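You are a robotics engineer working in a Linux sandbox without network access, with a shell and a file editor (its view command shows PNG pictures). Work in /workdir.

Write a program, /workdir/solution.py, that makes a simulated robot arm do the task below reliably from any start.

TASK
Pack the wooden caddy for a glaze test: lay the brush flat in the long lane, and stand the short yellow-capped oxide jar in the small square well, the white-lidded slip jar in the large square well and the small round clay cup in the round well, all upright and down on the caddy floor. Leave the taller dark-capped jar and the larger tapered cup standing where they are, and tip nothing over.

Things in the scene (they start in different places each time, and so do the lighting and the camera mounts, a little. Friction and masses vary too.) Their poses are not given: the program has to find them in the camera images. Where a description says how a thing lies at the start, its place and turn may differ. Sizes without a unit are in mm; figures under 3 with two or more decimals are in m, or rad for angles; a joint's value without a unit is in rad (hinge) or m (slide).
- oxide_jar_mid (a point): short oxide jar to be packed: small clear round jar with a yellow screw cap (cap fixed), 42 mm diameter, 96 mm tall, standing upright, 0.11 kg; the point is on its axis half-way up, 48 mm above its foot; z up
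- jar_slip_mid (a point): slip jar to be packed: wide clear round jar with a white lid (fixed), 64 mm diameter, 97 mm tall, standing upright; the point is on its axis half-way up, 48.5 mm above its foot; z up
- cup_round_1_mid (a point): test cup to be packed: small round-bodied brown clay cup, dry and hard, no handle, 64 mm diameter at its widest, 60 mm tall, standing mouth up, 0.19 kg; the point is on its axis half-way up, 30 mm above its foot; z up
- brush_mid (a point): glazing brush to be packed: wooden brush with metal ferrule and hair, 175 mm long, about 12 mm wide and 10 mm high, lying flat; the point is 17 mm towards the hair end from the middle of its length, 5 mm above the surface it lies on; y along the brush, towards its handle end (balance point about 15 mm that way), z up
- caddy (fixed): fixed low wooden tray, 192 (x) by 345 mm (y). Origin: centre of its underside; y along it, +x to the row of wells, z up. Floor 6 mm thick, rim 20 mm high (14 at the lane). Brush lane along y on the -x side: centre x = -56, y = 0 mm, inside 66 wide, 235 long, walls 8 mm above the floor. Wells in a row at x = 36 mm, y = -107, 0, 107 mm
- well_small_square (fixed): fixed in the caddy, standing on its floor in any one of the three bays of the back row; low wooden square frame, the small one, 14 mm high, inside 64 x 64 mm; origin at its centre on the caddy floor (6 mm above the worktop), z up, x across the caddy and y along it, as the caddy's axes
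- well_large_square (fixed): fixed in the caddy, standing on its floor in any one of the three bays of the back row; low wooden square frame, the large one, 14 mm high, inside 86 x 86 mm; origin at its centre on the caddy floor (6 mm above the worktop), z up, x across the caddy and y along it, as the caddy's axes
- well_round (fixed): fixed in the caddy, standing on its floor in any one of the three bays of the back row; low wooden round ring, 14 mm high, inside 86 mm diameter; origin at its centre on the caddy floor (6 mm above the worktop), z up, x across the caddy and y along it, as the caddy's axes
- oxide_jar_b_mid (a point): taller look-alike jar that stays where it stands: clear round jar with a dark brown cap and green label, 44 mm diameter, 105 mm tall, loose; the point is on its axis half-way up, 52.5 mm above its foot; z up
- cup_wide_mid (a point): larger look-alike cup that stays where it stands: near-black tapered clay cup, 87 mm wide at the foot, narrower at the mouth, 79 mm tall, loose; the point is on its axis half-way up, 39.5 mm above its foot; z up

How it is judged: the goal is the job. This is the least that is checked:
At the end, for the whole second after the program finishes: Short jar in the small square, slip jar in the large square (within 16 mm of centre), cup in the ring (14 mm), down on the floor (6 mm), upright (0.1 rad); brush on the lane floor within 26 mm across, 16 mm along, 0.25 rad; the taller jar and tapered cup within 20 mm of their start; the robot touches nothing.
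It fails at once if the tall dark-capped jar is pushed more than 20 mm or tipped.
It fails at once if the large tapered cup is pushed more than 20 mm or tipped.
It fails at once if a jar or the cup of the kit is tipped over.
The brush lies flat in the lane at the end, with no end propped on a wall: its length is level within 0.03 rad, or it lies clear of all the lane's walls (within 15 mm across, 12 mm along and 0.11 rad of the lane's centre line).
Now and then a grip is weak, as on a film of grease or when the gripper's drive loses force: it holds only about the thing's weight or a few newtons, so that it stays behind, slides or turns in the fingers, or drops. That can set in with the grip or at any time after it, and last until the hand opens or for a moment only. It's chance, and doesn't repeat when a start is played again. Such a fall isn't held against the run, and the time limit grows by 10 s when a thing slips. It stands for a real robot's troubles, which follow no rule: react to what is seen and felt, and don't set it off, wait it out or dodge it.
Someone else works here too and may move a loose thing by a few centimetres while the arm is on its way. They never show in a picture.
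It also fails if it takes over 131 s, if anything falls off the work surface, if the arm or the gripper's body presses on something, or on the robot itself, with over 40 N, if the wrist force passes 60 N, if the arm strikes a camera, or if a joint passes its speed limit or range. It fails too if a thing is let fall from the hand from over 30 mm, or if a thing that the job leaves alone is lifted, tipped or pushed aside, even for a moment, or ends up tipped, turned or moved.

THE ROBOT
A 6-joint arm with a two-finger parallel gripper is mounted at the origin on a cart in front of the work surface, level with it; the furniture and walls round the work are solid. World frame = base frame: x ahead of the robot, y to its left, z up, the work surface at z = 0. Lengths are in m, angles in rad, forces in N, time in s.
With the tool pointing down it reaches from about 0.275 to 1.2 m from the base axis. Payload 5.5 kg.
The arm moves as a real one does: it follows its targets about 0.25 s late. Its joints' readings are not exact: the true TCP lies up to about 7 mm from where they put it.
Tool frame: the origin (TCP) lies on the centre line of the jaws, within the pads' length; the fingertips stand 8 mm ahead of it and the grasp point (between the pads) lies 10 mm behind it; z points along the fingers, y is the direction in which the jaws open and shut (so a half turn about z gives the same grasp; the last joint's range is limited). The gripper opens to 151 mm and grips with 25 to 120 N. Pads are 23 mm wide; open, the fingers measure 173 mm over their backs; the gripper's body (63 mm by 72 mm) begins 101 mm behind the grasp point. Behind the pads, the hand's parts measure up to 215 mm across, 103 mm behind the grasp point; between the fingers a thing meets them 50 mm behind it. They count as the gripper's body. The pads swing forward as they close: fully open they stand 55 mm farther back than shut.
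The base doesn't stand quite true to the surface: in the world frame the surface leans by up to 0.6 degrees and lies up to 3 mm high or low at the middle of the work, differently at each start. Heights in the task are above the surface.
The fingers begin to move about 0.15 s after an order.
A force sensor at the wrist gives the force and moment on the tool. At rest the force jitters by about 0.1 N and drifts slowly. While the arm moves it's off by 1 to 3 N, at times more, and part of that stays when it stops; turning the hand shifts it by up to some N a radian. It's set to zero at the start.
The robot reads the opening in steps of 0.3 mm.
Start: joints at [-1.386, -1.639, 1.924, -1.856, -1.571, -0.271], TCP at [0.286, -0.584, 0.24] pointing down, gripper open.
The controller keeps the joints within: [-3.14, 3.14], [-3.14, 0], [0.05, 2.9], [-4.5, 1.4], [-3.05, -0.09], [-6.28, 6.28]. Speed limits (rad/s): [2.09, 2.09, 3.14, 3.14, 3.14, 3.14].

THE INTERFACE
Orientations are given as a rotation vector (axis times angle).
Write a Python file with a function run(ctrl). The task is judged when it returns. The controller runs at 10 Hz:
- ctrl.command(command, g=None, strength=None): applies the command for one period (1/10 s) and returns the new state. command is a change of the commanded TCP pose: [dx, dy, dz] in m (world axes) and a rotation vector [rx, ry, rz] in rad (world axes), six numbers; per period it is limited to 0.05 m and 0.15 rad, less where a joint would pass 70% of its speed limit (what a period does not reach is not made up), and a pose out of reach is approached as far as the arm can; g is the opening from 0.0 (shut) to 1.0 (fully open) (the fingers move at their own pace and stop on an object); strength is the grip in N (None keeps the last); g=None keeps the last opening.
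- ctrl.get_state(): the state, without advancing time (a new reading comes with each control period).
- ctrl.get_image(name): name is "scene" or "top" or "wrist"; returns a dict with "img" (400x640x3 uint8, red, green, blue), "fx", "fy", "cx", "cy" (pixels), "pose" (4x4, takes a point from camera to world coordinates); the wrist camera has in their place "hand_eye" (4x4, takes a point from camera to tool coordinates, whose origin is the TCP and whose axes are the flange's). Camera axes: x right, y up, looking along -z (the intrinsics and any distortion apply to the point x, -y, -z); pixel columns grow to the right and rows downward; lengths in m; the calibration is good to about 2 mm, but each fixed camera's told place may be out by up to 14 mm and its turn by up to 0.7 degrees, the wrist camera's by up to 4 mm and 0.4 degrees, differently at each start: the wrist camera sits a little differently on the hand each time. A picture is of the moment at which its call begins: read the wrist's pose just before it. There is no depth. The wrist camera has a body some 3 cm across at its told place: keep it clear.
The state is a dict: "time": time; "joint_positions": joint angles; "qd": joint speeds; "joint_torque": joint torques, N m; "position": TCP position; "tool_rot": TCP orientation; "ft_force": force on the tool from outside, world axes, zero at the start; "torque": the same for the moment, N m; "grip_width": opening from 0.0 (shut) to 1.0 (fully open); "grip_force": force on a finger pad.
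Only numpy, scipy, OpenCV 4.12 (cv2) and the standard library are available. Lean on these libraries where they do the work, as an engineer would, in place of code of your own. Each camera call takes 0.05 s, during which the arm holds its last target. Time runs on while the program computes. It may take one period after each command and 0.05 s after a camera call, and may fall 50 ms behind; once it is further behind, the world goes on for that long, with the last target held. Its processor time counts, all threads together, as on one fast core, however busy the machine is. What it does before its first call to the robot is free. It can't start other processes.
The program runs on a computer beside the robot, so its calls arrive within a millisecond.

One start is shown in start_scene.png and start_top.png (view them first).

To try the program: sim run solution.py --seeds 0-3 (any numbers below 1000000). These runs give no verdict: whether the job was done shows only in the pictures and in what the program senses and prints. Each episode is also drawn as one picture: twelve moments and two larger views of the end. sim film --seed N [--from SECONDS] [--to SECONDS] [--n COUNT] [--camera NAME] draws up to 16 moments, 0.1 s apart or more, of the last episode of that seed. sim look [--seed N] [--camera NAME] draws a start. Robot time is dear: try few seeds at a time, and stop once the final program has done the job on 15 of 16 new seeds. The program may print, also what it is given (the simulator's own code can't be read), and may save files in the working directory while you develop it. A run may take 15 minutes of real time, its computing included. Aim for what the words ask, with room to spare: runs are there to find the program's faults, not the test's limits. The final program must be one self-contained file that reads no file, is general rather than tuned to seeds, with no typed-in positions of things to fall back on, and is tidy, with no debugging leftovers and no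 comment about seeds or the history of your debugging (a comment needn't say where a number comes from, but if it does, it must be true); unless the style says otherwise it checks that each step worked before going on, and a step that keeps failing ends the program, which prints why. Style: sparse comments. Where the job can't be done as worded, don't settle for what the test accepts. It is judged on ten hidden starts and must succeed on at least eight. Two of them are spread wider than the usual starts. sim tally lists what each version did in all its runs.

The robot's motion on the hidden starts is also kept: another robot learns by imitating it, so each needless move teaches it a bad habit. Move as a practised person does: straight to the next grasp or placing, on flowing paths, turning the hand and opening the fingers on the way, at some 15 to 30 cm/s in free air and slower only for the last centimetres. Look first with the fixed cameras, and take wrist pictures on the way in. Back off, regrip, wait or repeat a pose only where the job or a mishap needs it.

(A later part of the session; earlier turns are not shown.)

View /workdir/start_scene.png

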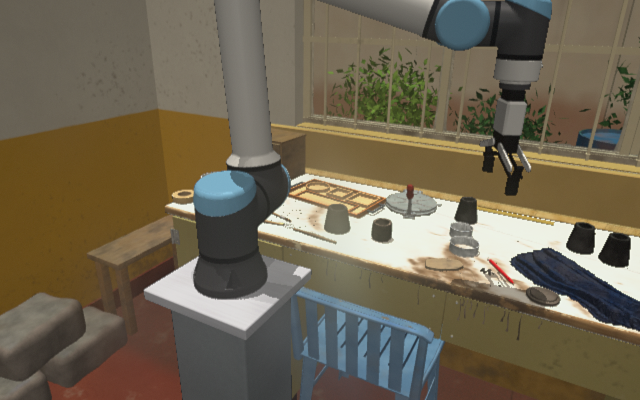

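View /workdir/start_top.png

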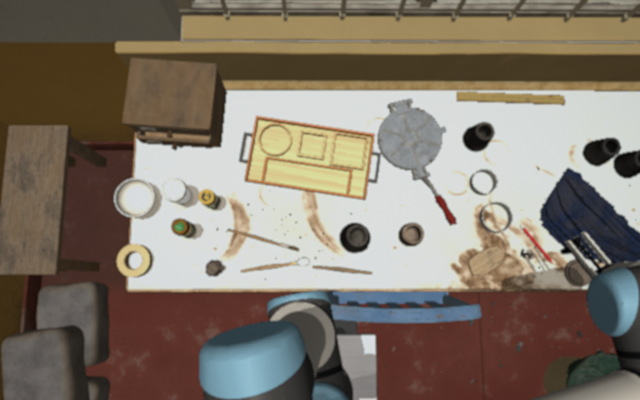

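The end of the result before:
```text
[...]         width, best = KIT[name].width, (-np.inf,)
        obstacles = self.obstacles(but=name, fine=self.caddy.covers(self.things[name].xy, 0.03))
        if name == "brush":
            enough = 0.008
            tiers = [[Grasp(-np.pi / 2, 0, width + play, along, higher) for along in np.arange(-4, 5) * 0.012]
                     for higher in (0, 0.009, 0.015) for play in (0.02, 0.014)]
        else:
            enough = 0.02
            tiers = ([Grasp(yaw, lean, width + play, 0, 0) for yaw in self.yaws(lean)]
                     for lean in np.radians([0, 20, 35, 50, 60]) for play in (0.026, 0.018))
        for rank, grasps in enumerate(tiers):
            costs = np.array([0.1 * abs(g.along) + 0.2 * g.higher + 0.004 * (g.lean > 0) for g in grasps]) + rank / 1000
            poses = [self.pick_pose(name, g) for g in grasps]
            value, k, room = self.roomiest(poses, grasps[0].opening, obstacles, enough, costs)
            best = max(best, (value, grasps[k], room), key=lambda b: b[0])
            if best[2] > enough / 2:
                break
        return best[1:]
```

```bash
cd /workdir && cat > dev/ends.py <<'E'
import sys,glob,cv2,numpy as np,os
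ims=[]
for s in sys.argv[1:]:
    f=max(glob.glob('/workdir/pics/film_*_%s.png'%s),key=os.path.getmtime);im=cv2.imread(f)[675:]
    ims.append(cv2.putText(cv2.resize(im,None,fx=.8,fy=.8,interpolation=cv2.INTER_AREA),s,(90,16),0,.6,(0,0,255),2))
ims+=[ims[0]*0]*(len(ims)%2)
cv2.imwrite('/workdir/data/ends.png',np.vstack([np.hstack(ims[i:i+2]) for i in range(0,len(ims),2)]))
E
sim run solution.py --seeds 200-203; python dev/ends.py 200 201 202 203
```

View /workdir/data/ends.png

```text
seed 200: ran (33.37 s, 0.57 s of it while the program computed)
  peaks (forces smoothed over 0.04 s; joint_speed as a share of its limit): {'wrist_N': 26.51, 'joint_speed': 0.32}
  printed:
    the caddy is packed
seed 201: ran (33.98 s, 0.53 s of it while the program computed)
  peaks (forces smoothed over 0.04 s; joint_speed as a share of its limit): {'wrist_N': 20.71, 'joint_speed': 0.37}
  printed:
    the caddy is packed
seed 202: ran (34.13 s, 0.53 s of it while the program computed)
  peaks (forces smoothed over 0.04 s; joint_speed as a share of its limit): {'wrist_N': 25.81, 'joint_speed': 0.39}
  printed:
    the caddy is packed
seed 203: ran (34.18 s, 0.53 s of it while the program computed)
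  peaks (forces smoothed over 0.04 s; joint_speed as a share of its limit): {'wrist_N': 16.77, 'joint_speed': 0.46}; upsets: ['oxide_jar was moved 23 mm at 17.3 s']
  printed:
    the caddy is packed
seed 200 drawn, picture: /workdir/pics/film_40_200.png
seed 201 drawn, picture: /workdir/pics/film_40_201.png
seed 202 drawn, picture: /workdir/pics/film_40_202.png
seed 203 drawn, picture: /workdir/pics/film_40_203.png
4 run
```

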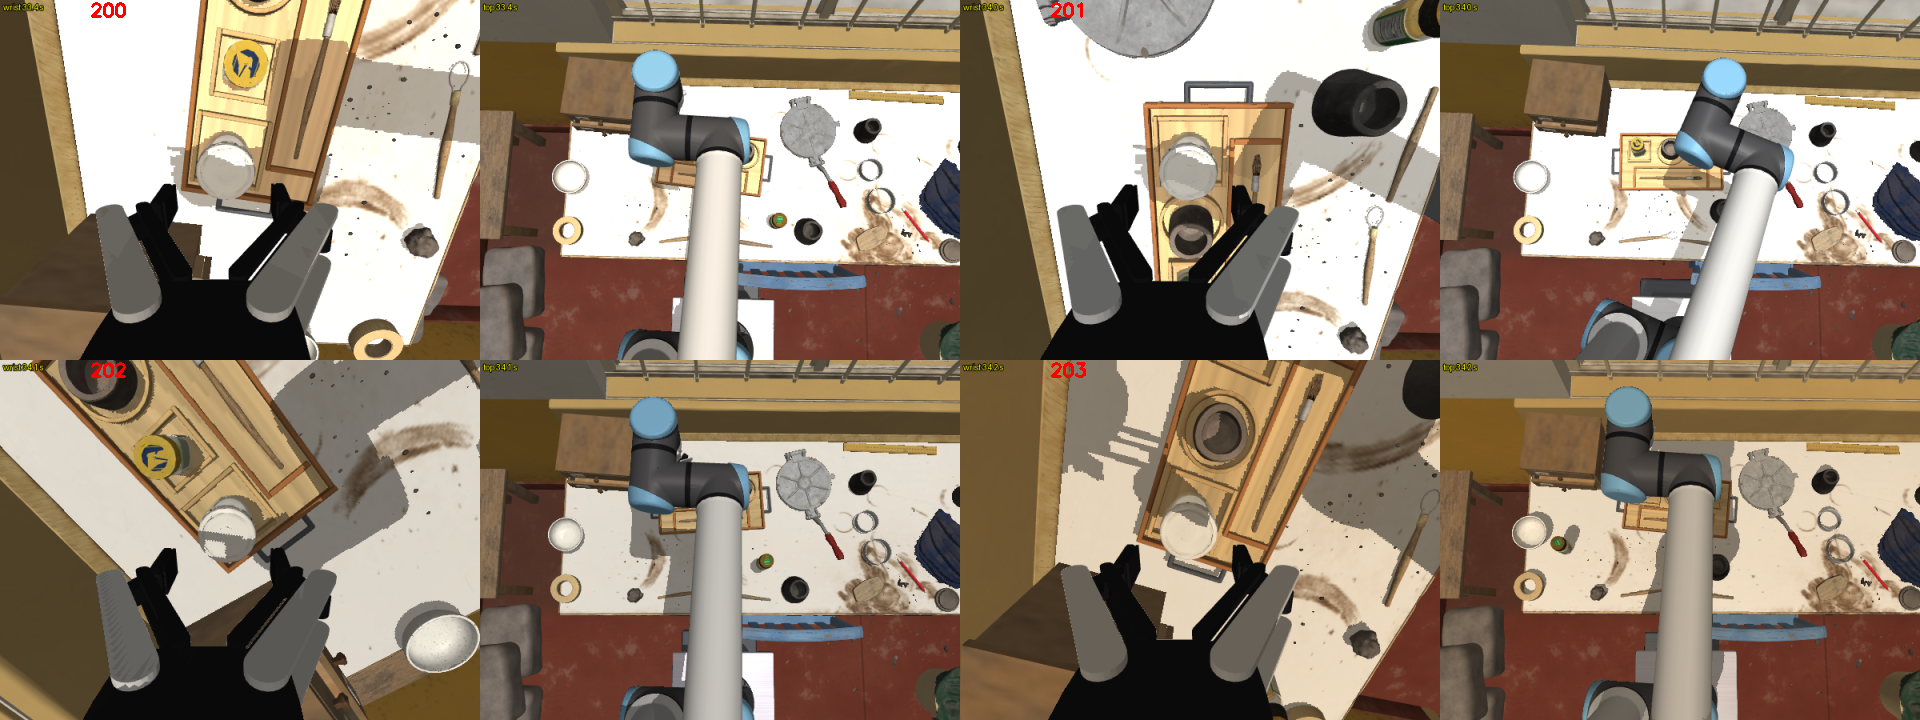

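```bash
cd /workdir && sim run solution.py --seeds 204-207; python dev/ends.py 204 205 206 207
```

View /workdir/data/ends.png

```text
seed 204: ran (34.9 s, 0.55 s of it while the program computed)
  peaks (forces smoothed over 0.04 s; joint_speed as a share of its limit): {'wrist_N': 20.94, 'joint_speed': 0.45}
  printed:
    the caddy is packed
seed 205: ran (37.74 s, 0.59 s of it while the program computed)
  peaks (forces smoothed over 0.04 s; joint_speed as a share of its limit): {'wrist_N': 17.08, 'joint_speed': 0.5}; upsets: ['oxide_jar was moved 21 mm at 22.3 s']
  printed:
    the grip on the cup did not hold
    the caddy is packed
seed 206: ran (33.91 s, 0.56 s of it while the program computed)
  peaks (forces smoothed over 0.04 s; joint_speed as a share of its limit): {'wrist_N': 22.43, 'joint_speed': 0.3}; upsets: ['oxide_jar was moved 22 mm at 2.7 s']
  printed:
    the caddy is packed
seed 207: ran (32.72 s, 0.53 s of it while the program computed)
  peaks (forces smoothed over 0.04 s; joint_speed as a share of its limit): {'wrist_N': 20.64, 'joint_speed': 0.35}; upsets: ['oxide_jar was moved 16 mm at 16.5 s']
  printed:
    the caddy is packed
seed 204 drawn, picture: /workdir/pics/film_44_204.png
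seed 205 drawn, picture: /workdir/pics/film_44_205.png
seed 206 drawn, picture: /workdir/pics/film_44_206.png
seed 207 drawn, picture: /workdir/pics/film_44_207.png
4 run
```

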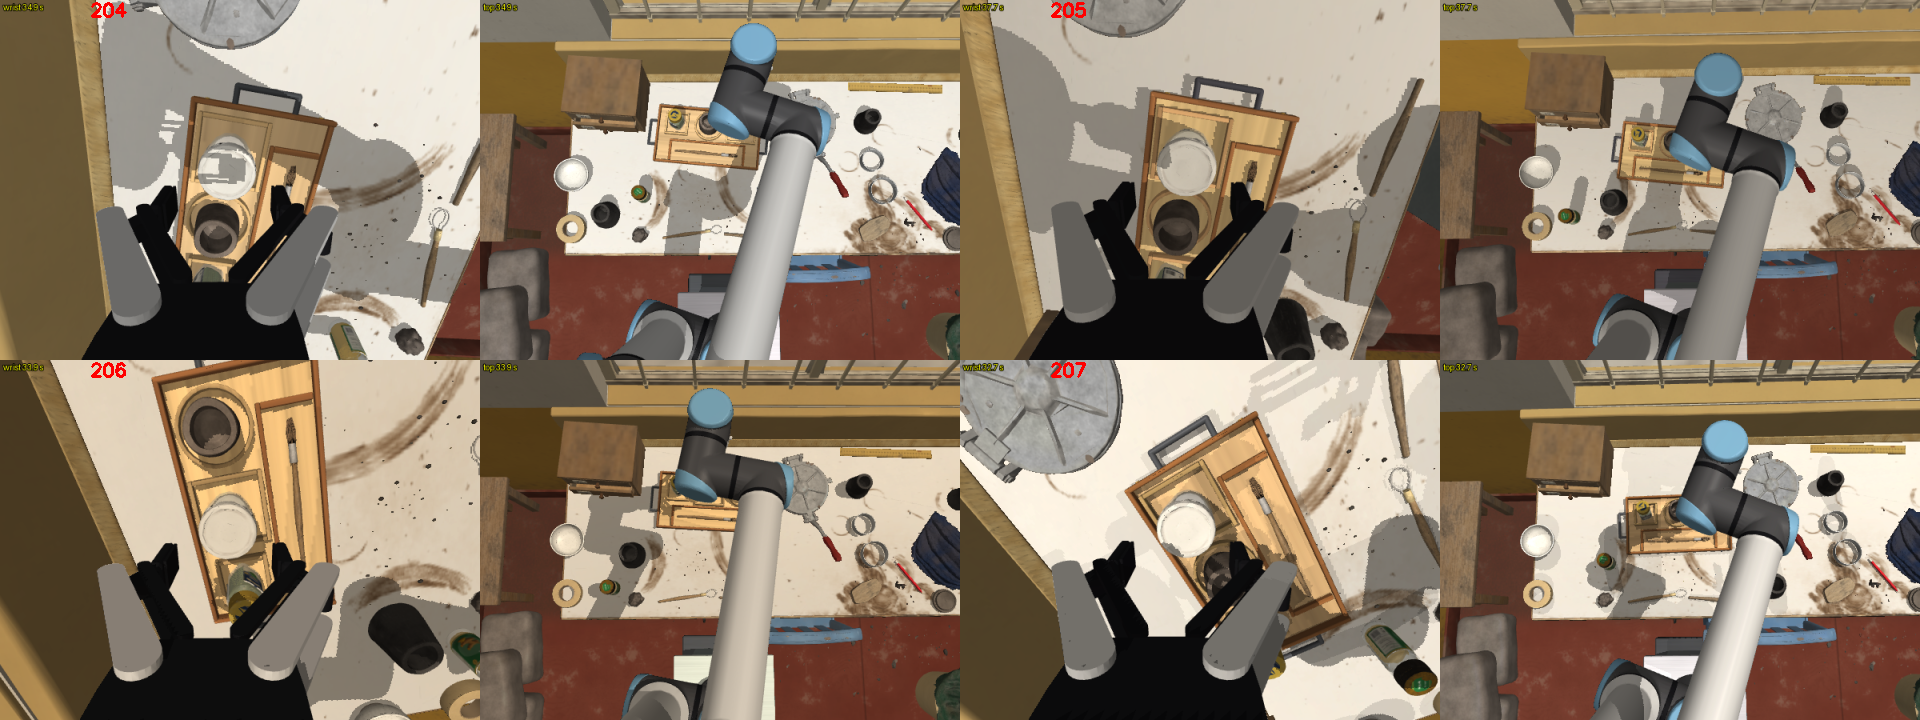

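```bash
cd /workdir && sim run solution.py --seeds 208-211; python dev/ends.py 208 209 210 211
```

View /workdir/data/ends.png

```text
seed 208: ran (35.39 s, 0.59 s of it while the program computed)
  peaks (forces smoothed over 0.04 s; joint_speed as a share of its limit): {'wrist_N': 17.86, 'joint_speed': 0.37}
  printed:
    the caddy is packed
seed 209: ran (32.32 s, 0.57 s of it while the program computed)
  peaks (forces smoothed over 0.04 s; joint_speed as a share of its limit): {'wrist_N': 17.02, 'joint_speed': 0.37}
  printed:
    the caddy is packed
seed 210: ran (33.66 s, 0.56 s of it while the program computed)
  peaks (forces smoothed over 0.04 s; joint_speed as a share of its limit): {'wrist_N': 24.09, 'joint_speed': 0.35}; upsets: ['oxide_jar was moved 23 mm at 2.0 s']
  printed:
    the caddy is packed
seed 211: ran (32.13 s, 0.58 s of it while the program computed)
  peaks (forces smoothed over 0.04 s; joint_speed as a share of its limit): {'wrist_N': 22.44, 'joint_speed': 0.3}; upsets: ['oxide_jar was moved 22 mm at 2.8 s']
  printed:
    the caddy is packed
seed 208 drawn, picture: /workdir/pics/film_48_208.png
seed 209 drawn, picture: /workdir/pics/film_48_209.png
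seed 210 drawn, picture: /workdir/pics/film_48_210.png
seed 211 drawn, picture: /workdir/pics/film_48_211.png
4 run
```

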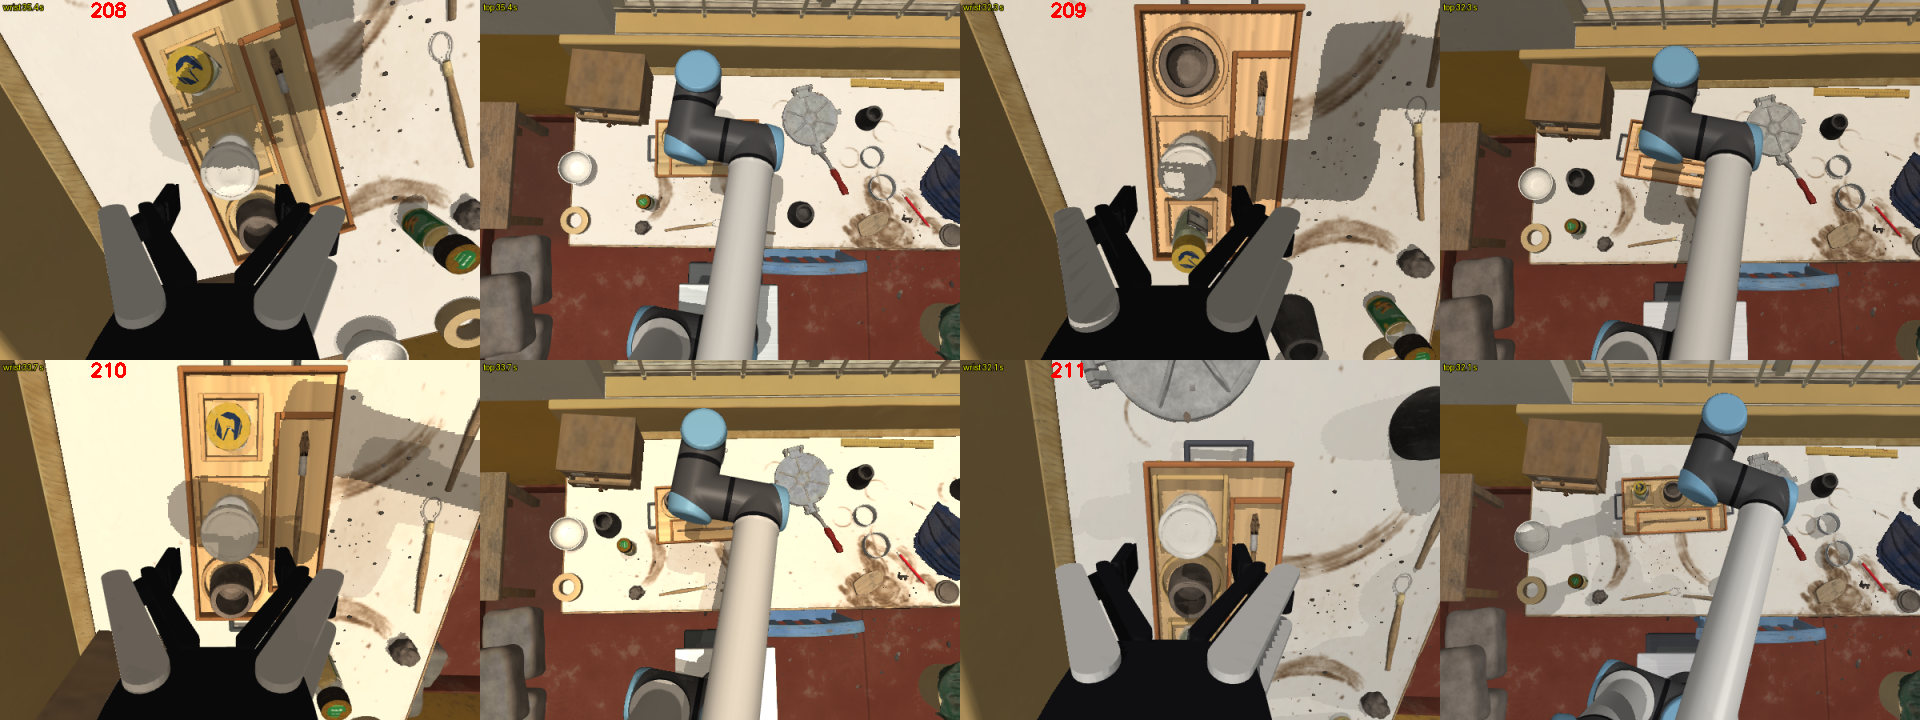

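```bash
cd /workdir && sim run solution.py --seeds 212-215; python dev/ends.py 212 213 214 215; sim tally | tail -7; sim film --seed 203 --from 21 --to 30 --n 6 --camera top
```

View /workdir/data/ends.png

```text
seed 212: ran (33.03 s, 0.53 s of it while the program computed)
  peaks (forces smoothed over 0.04 s; joint_speed as a share of its limit): {'wrist_N': 19.67, 'joint_speed': 0.34}
  printed:
    the caddy is packed
seed 213: ran (32.67 s, 0.57 s of it while the program computed)
  peaks (forces smoothed over 0.04 s; joint_speed as a share of its limit): {'wrist_N': 19.04, 'joint_speed': 0.3}
  printed:
    the caddy is packed
seed 214: stopped at 11.06 s: the arm or the gripper's body pressed on something with over 40 N (gripper body on oxide_jar_c1) (11.06 s, 0.55 s of it while the program computed)
  peaks (forces smoothed over 0.04 s; joint_speed as a share of its limit): {'wrist_N': 43.66, 'joint_speed': 0.31}; upsets: ['oxide_jar was moved 24 mm at 10.0 s']
seed 215: ran (34.98 s, 0.63 s of it while the program computed)
  peaks (forces smoothed over 0.04 s; joint_speed as a share of its limit): {'wrist_N': 14.51, 'joint_speed': 0.36}; upsets: ['oxide_jar was moved 25 mm at 1.9 s']
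  printed:
    the caddy is packed
seed 212 drawn, picture: /workdir/pics/film_52_212.png
seed 213 drawn, picture: /workdir/pics/film_52_213.png
seed 214 drawn, picture: /workdir/pics/film_52_214.png
seed 215 drawn, picture: /workdir/pics/film_52_215.png
4 run
version 4, dev/logged.py: 2 runs, on seeds 0,3; peak wrist force 20 N, highest fall 0 mm, largest shift of a thing to be left alone 0 mm
version 5, dev/logged.py: 6 runs, on seeds 1-2,5,11,20,72; peak wrist force 53 N, highest fall 0 mm, largest shift of a thing to be left alone 0 mm
version 6, dev/logged.py: 6 runs, on seeds 2,11,18,38,65,90; peak wrist force 25 N, highest fall 0 mm, largest shift of a thing to be left alone 0 mm
version 7, dev/logged.py: 4 runs, on seeds 100-103; peak wrist force 66 N, highest fall 0 mm, largest shift of a thing to be left alone 0 mm
version 8, dev/logged.py: 4 runs, on seeds 100,104-106; peak wrist force 63 N, highest fall 0 mm, largest shift of a thing to be left alone 0 mm
version 9, dev/logged.py: 4 runs, on seeds 100,107-109; peak wrist force 22 N, highest fall 0 mm, largest shift of a thing to be left alone 0 mm
version 10, solution.py as it stands: 16 runs, on seeds 200-215; peak wrist force 44 N, highest fall 0 mm, largest shift of a thing to be left alone 0 mm
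picture: /workdir/pics/part_6_203.png
```

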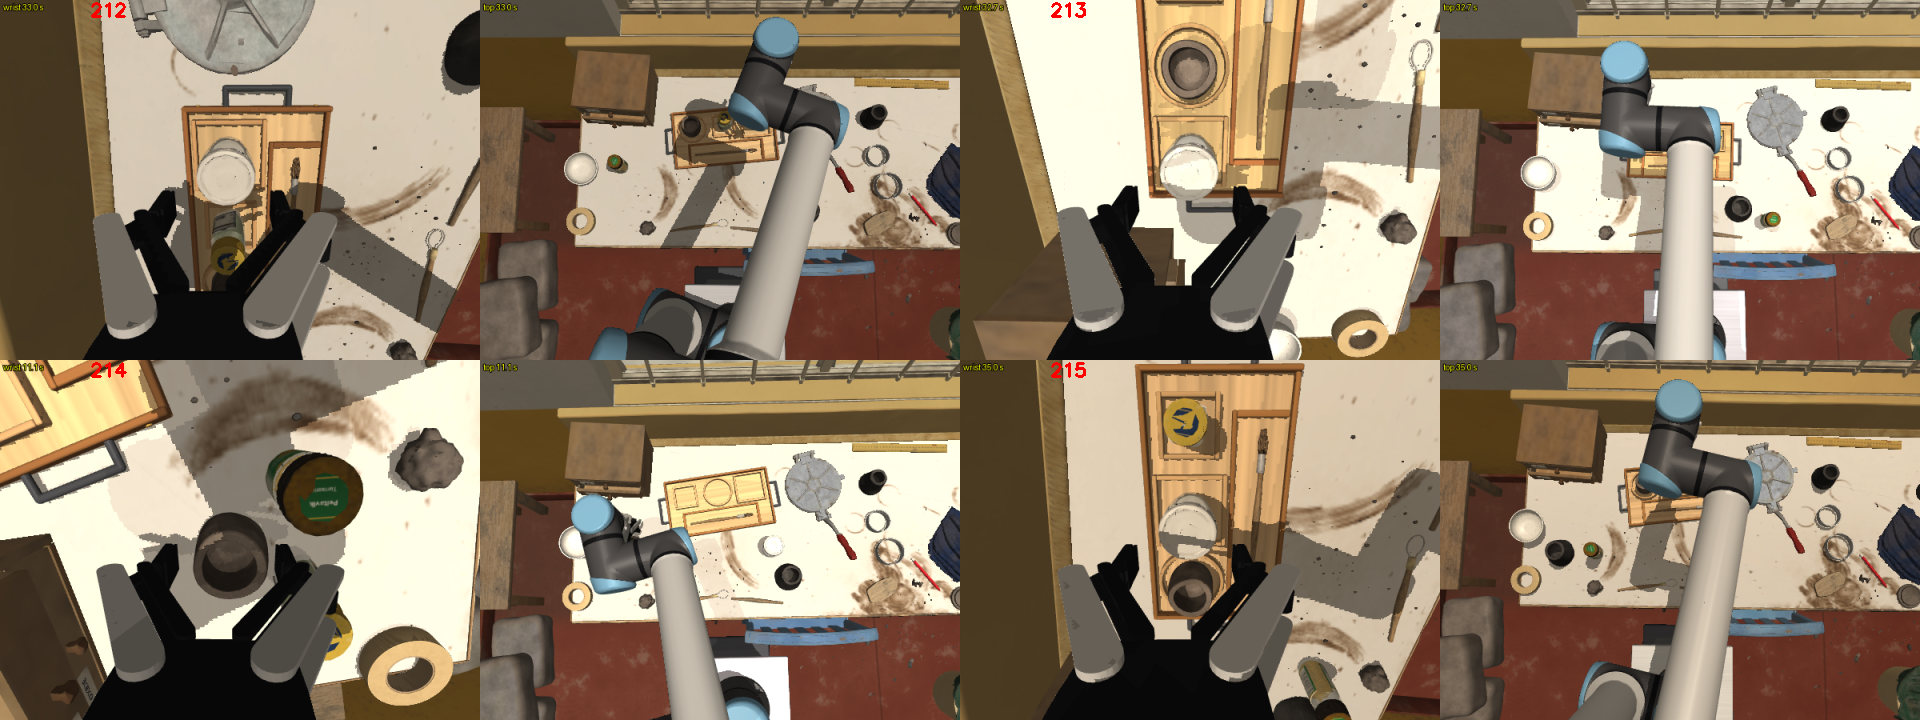

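```bash
cd /workdir && a=$(sim film --seed 214 --from 9.8 --to 11.0 --n 6 --camera wrist | sed 's/picture: //'); b=$(sim film --seed 203 --from 22 --to 28 --n 6 --camera wrist | sed 's/picture: //'); c=$(sim film --seed 213 --from 21 --to 27 --n 6 --camera wrist| sed 's/picture: //'); python - $a $b $c <<'E'
import sys,cv2,numpy as np
I=[cv2.imread(f) for f in sys.argv[1:]];print([i.shape for i in I])
cv2.imwrite('/workdir/data/a.png',np.vstack([cv2.resize(i,(1200,int(i.shape[0]*1200/i.shape[1]))) for i in I]))
E
grep -nE "open\(|pickle|seed|/workdir" solution.py
```

View /workdir/data/a.png

```text
[(600, 1200, 3), (600, 1200, 3), (600, 1200, 3)]
```

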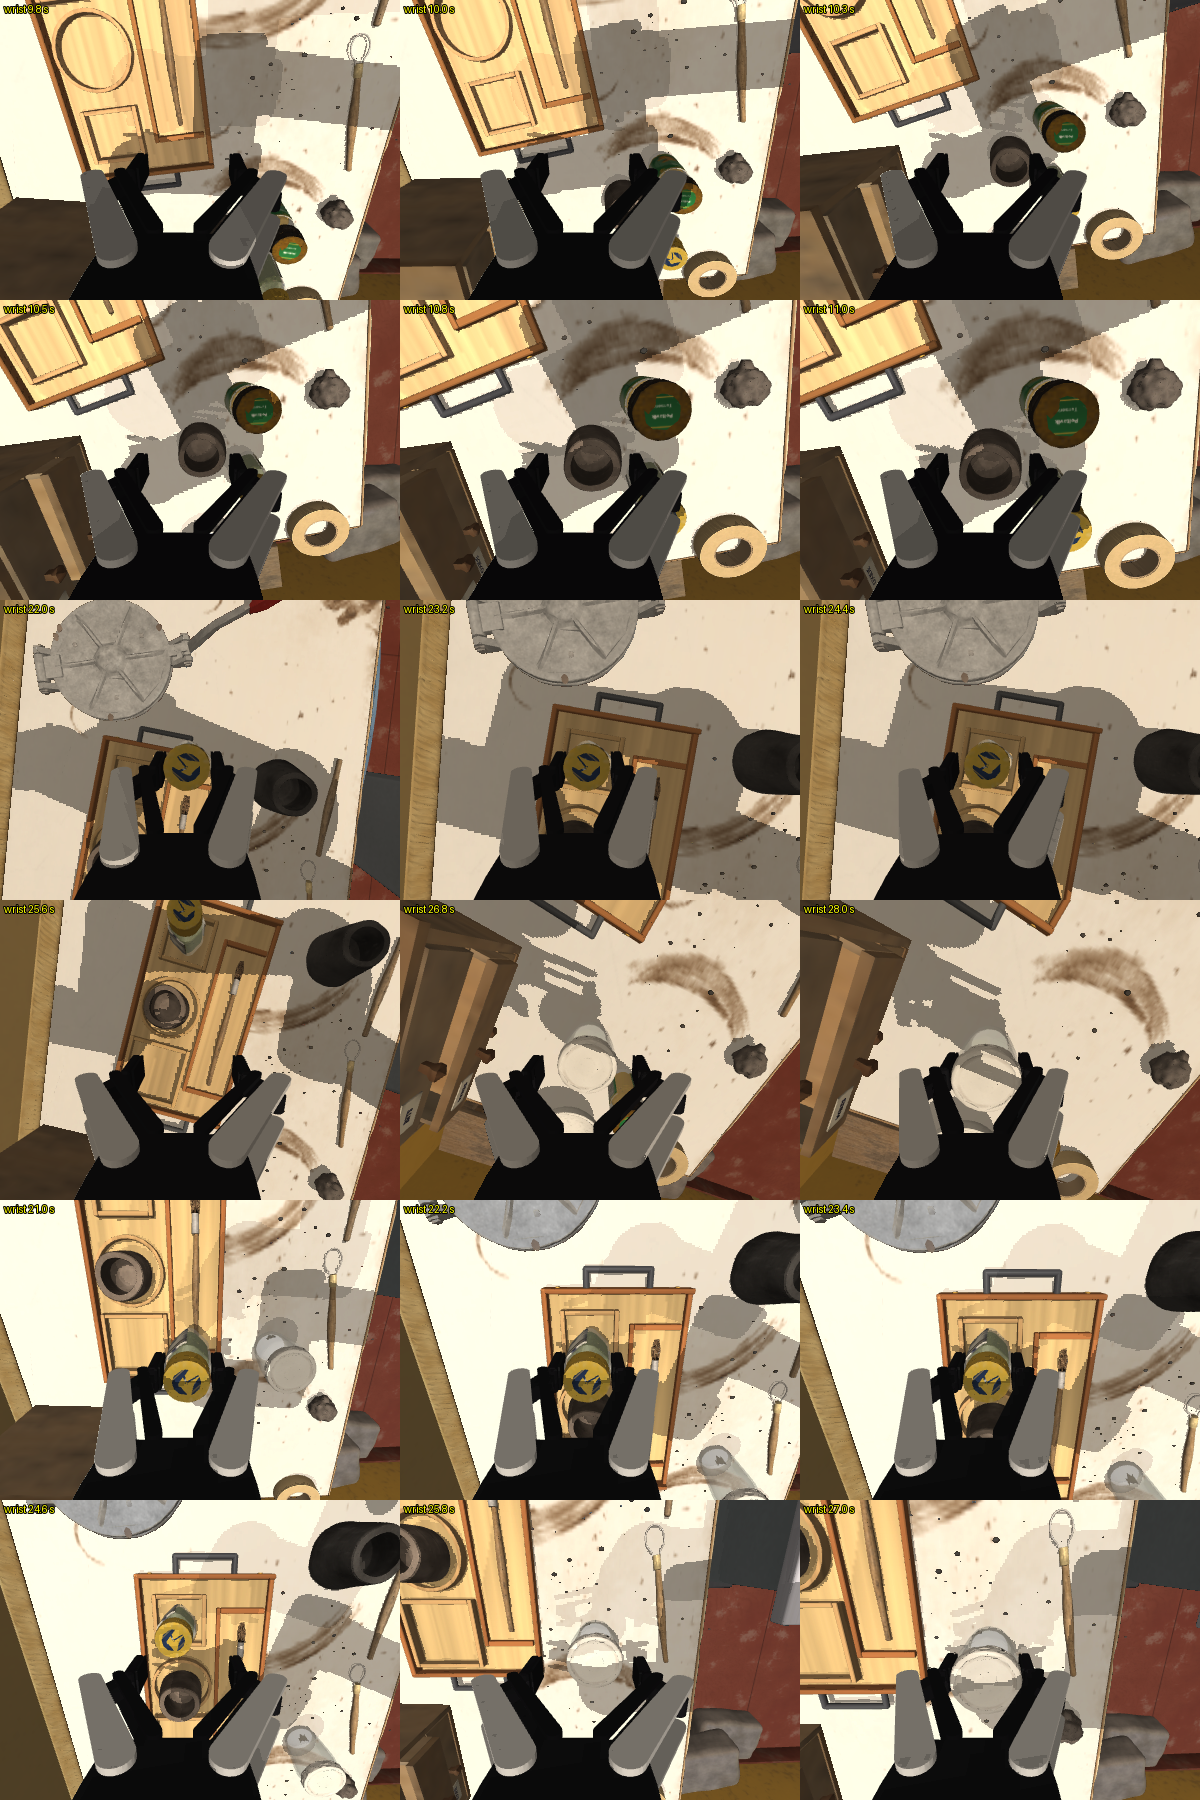

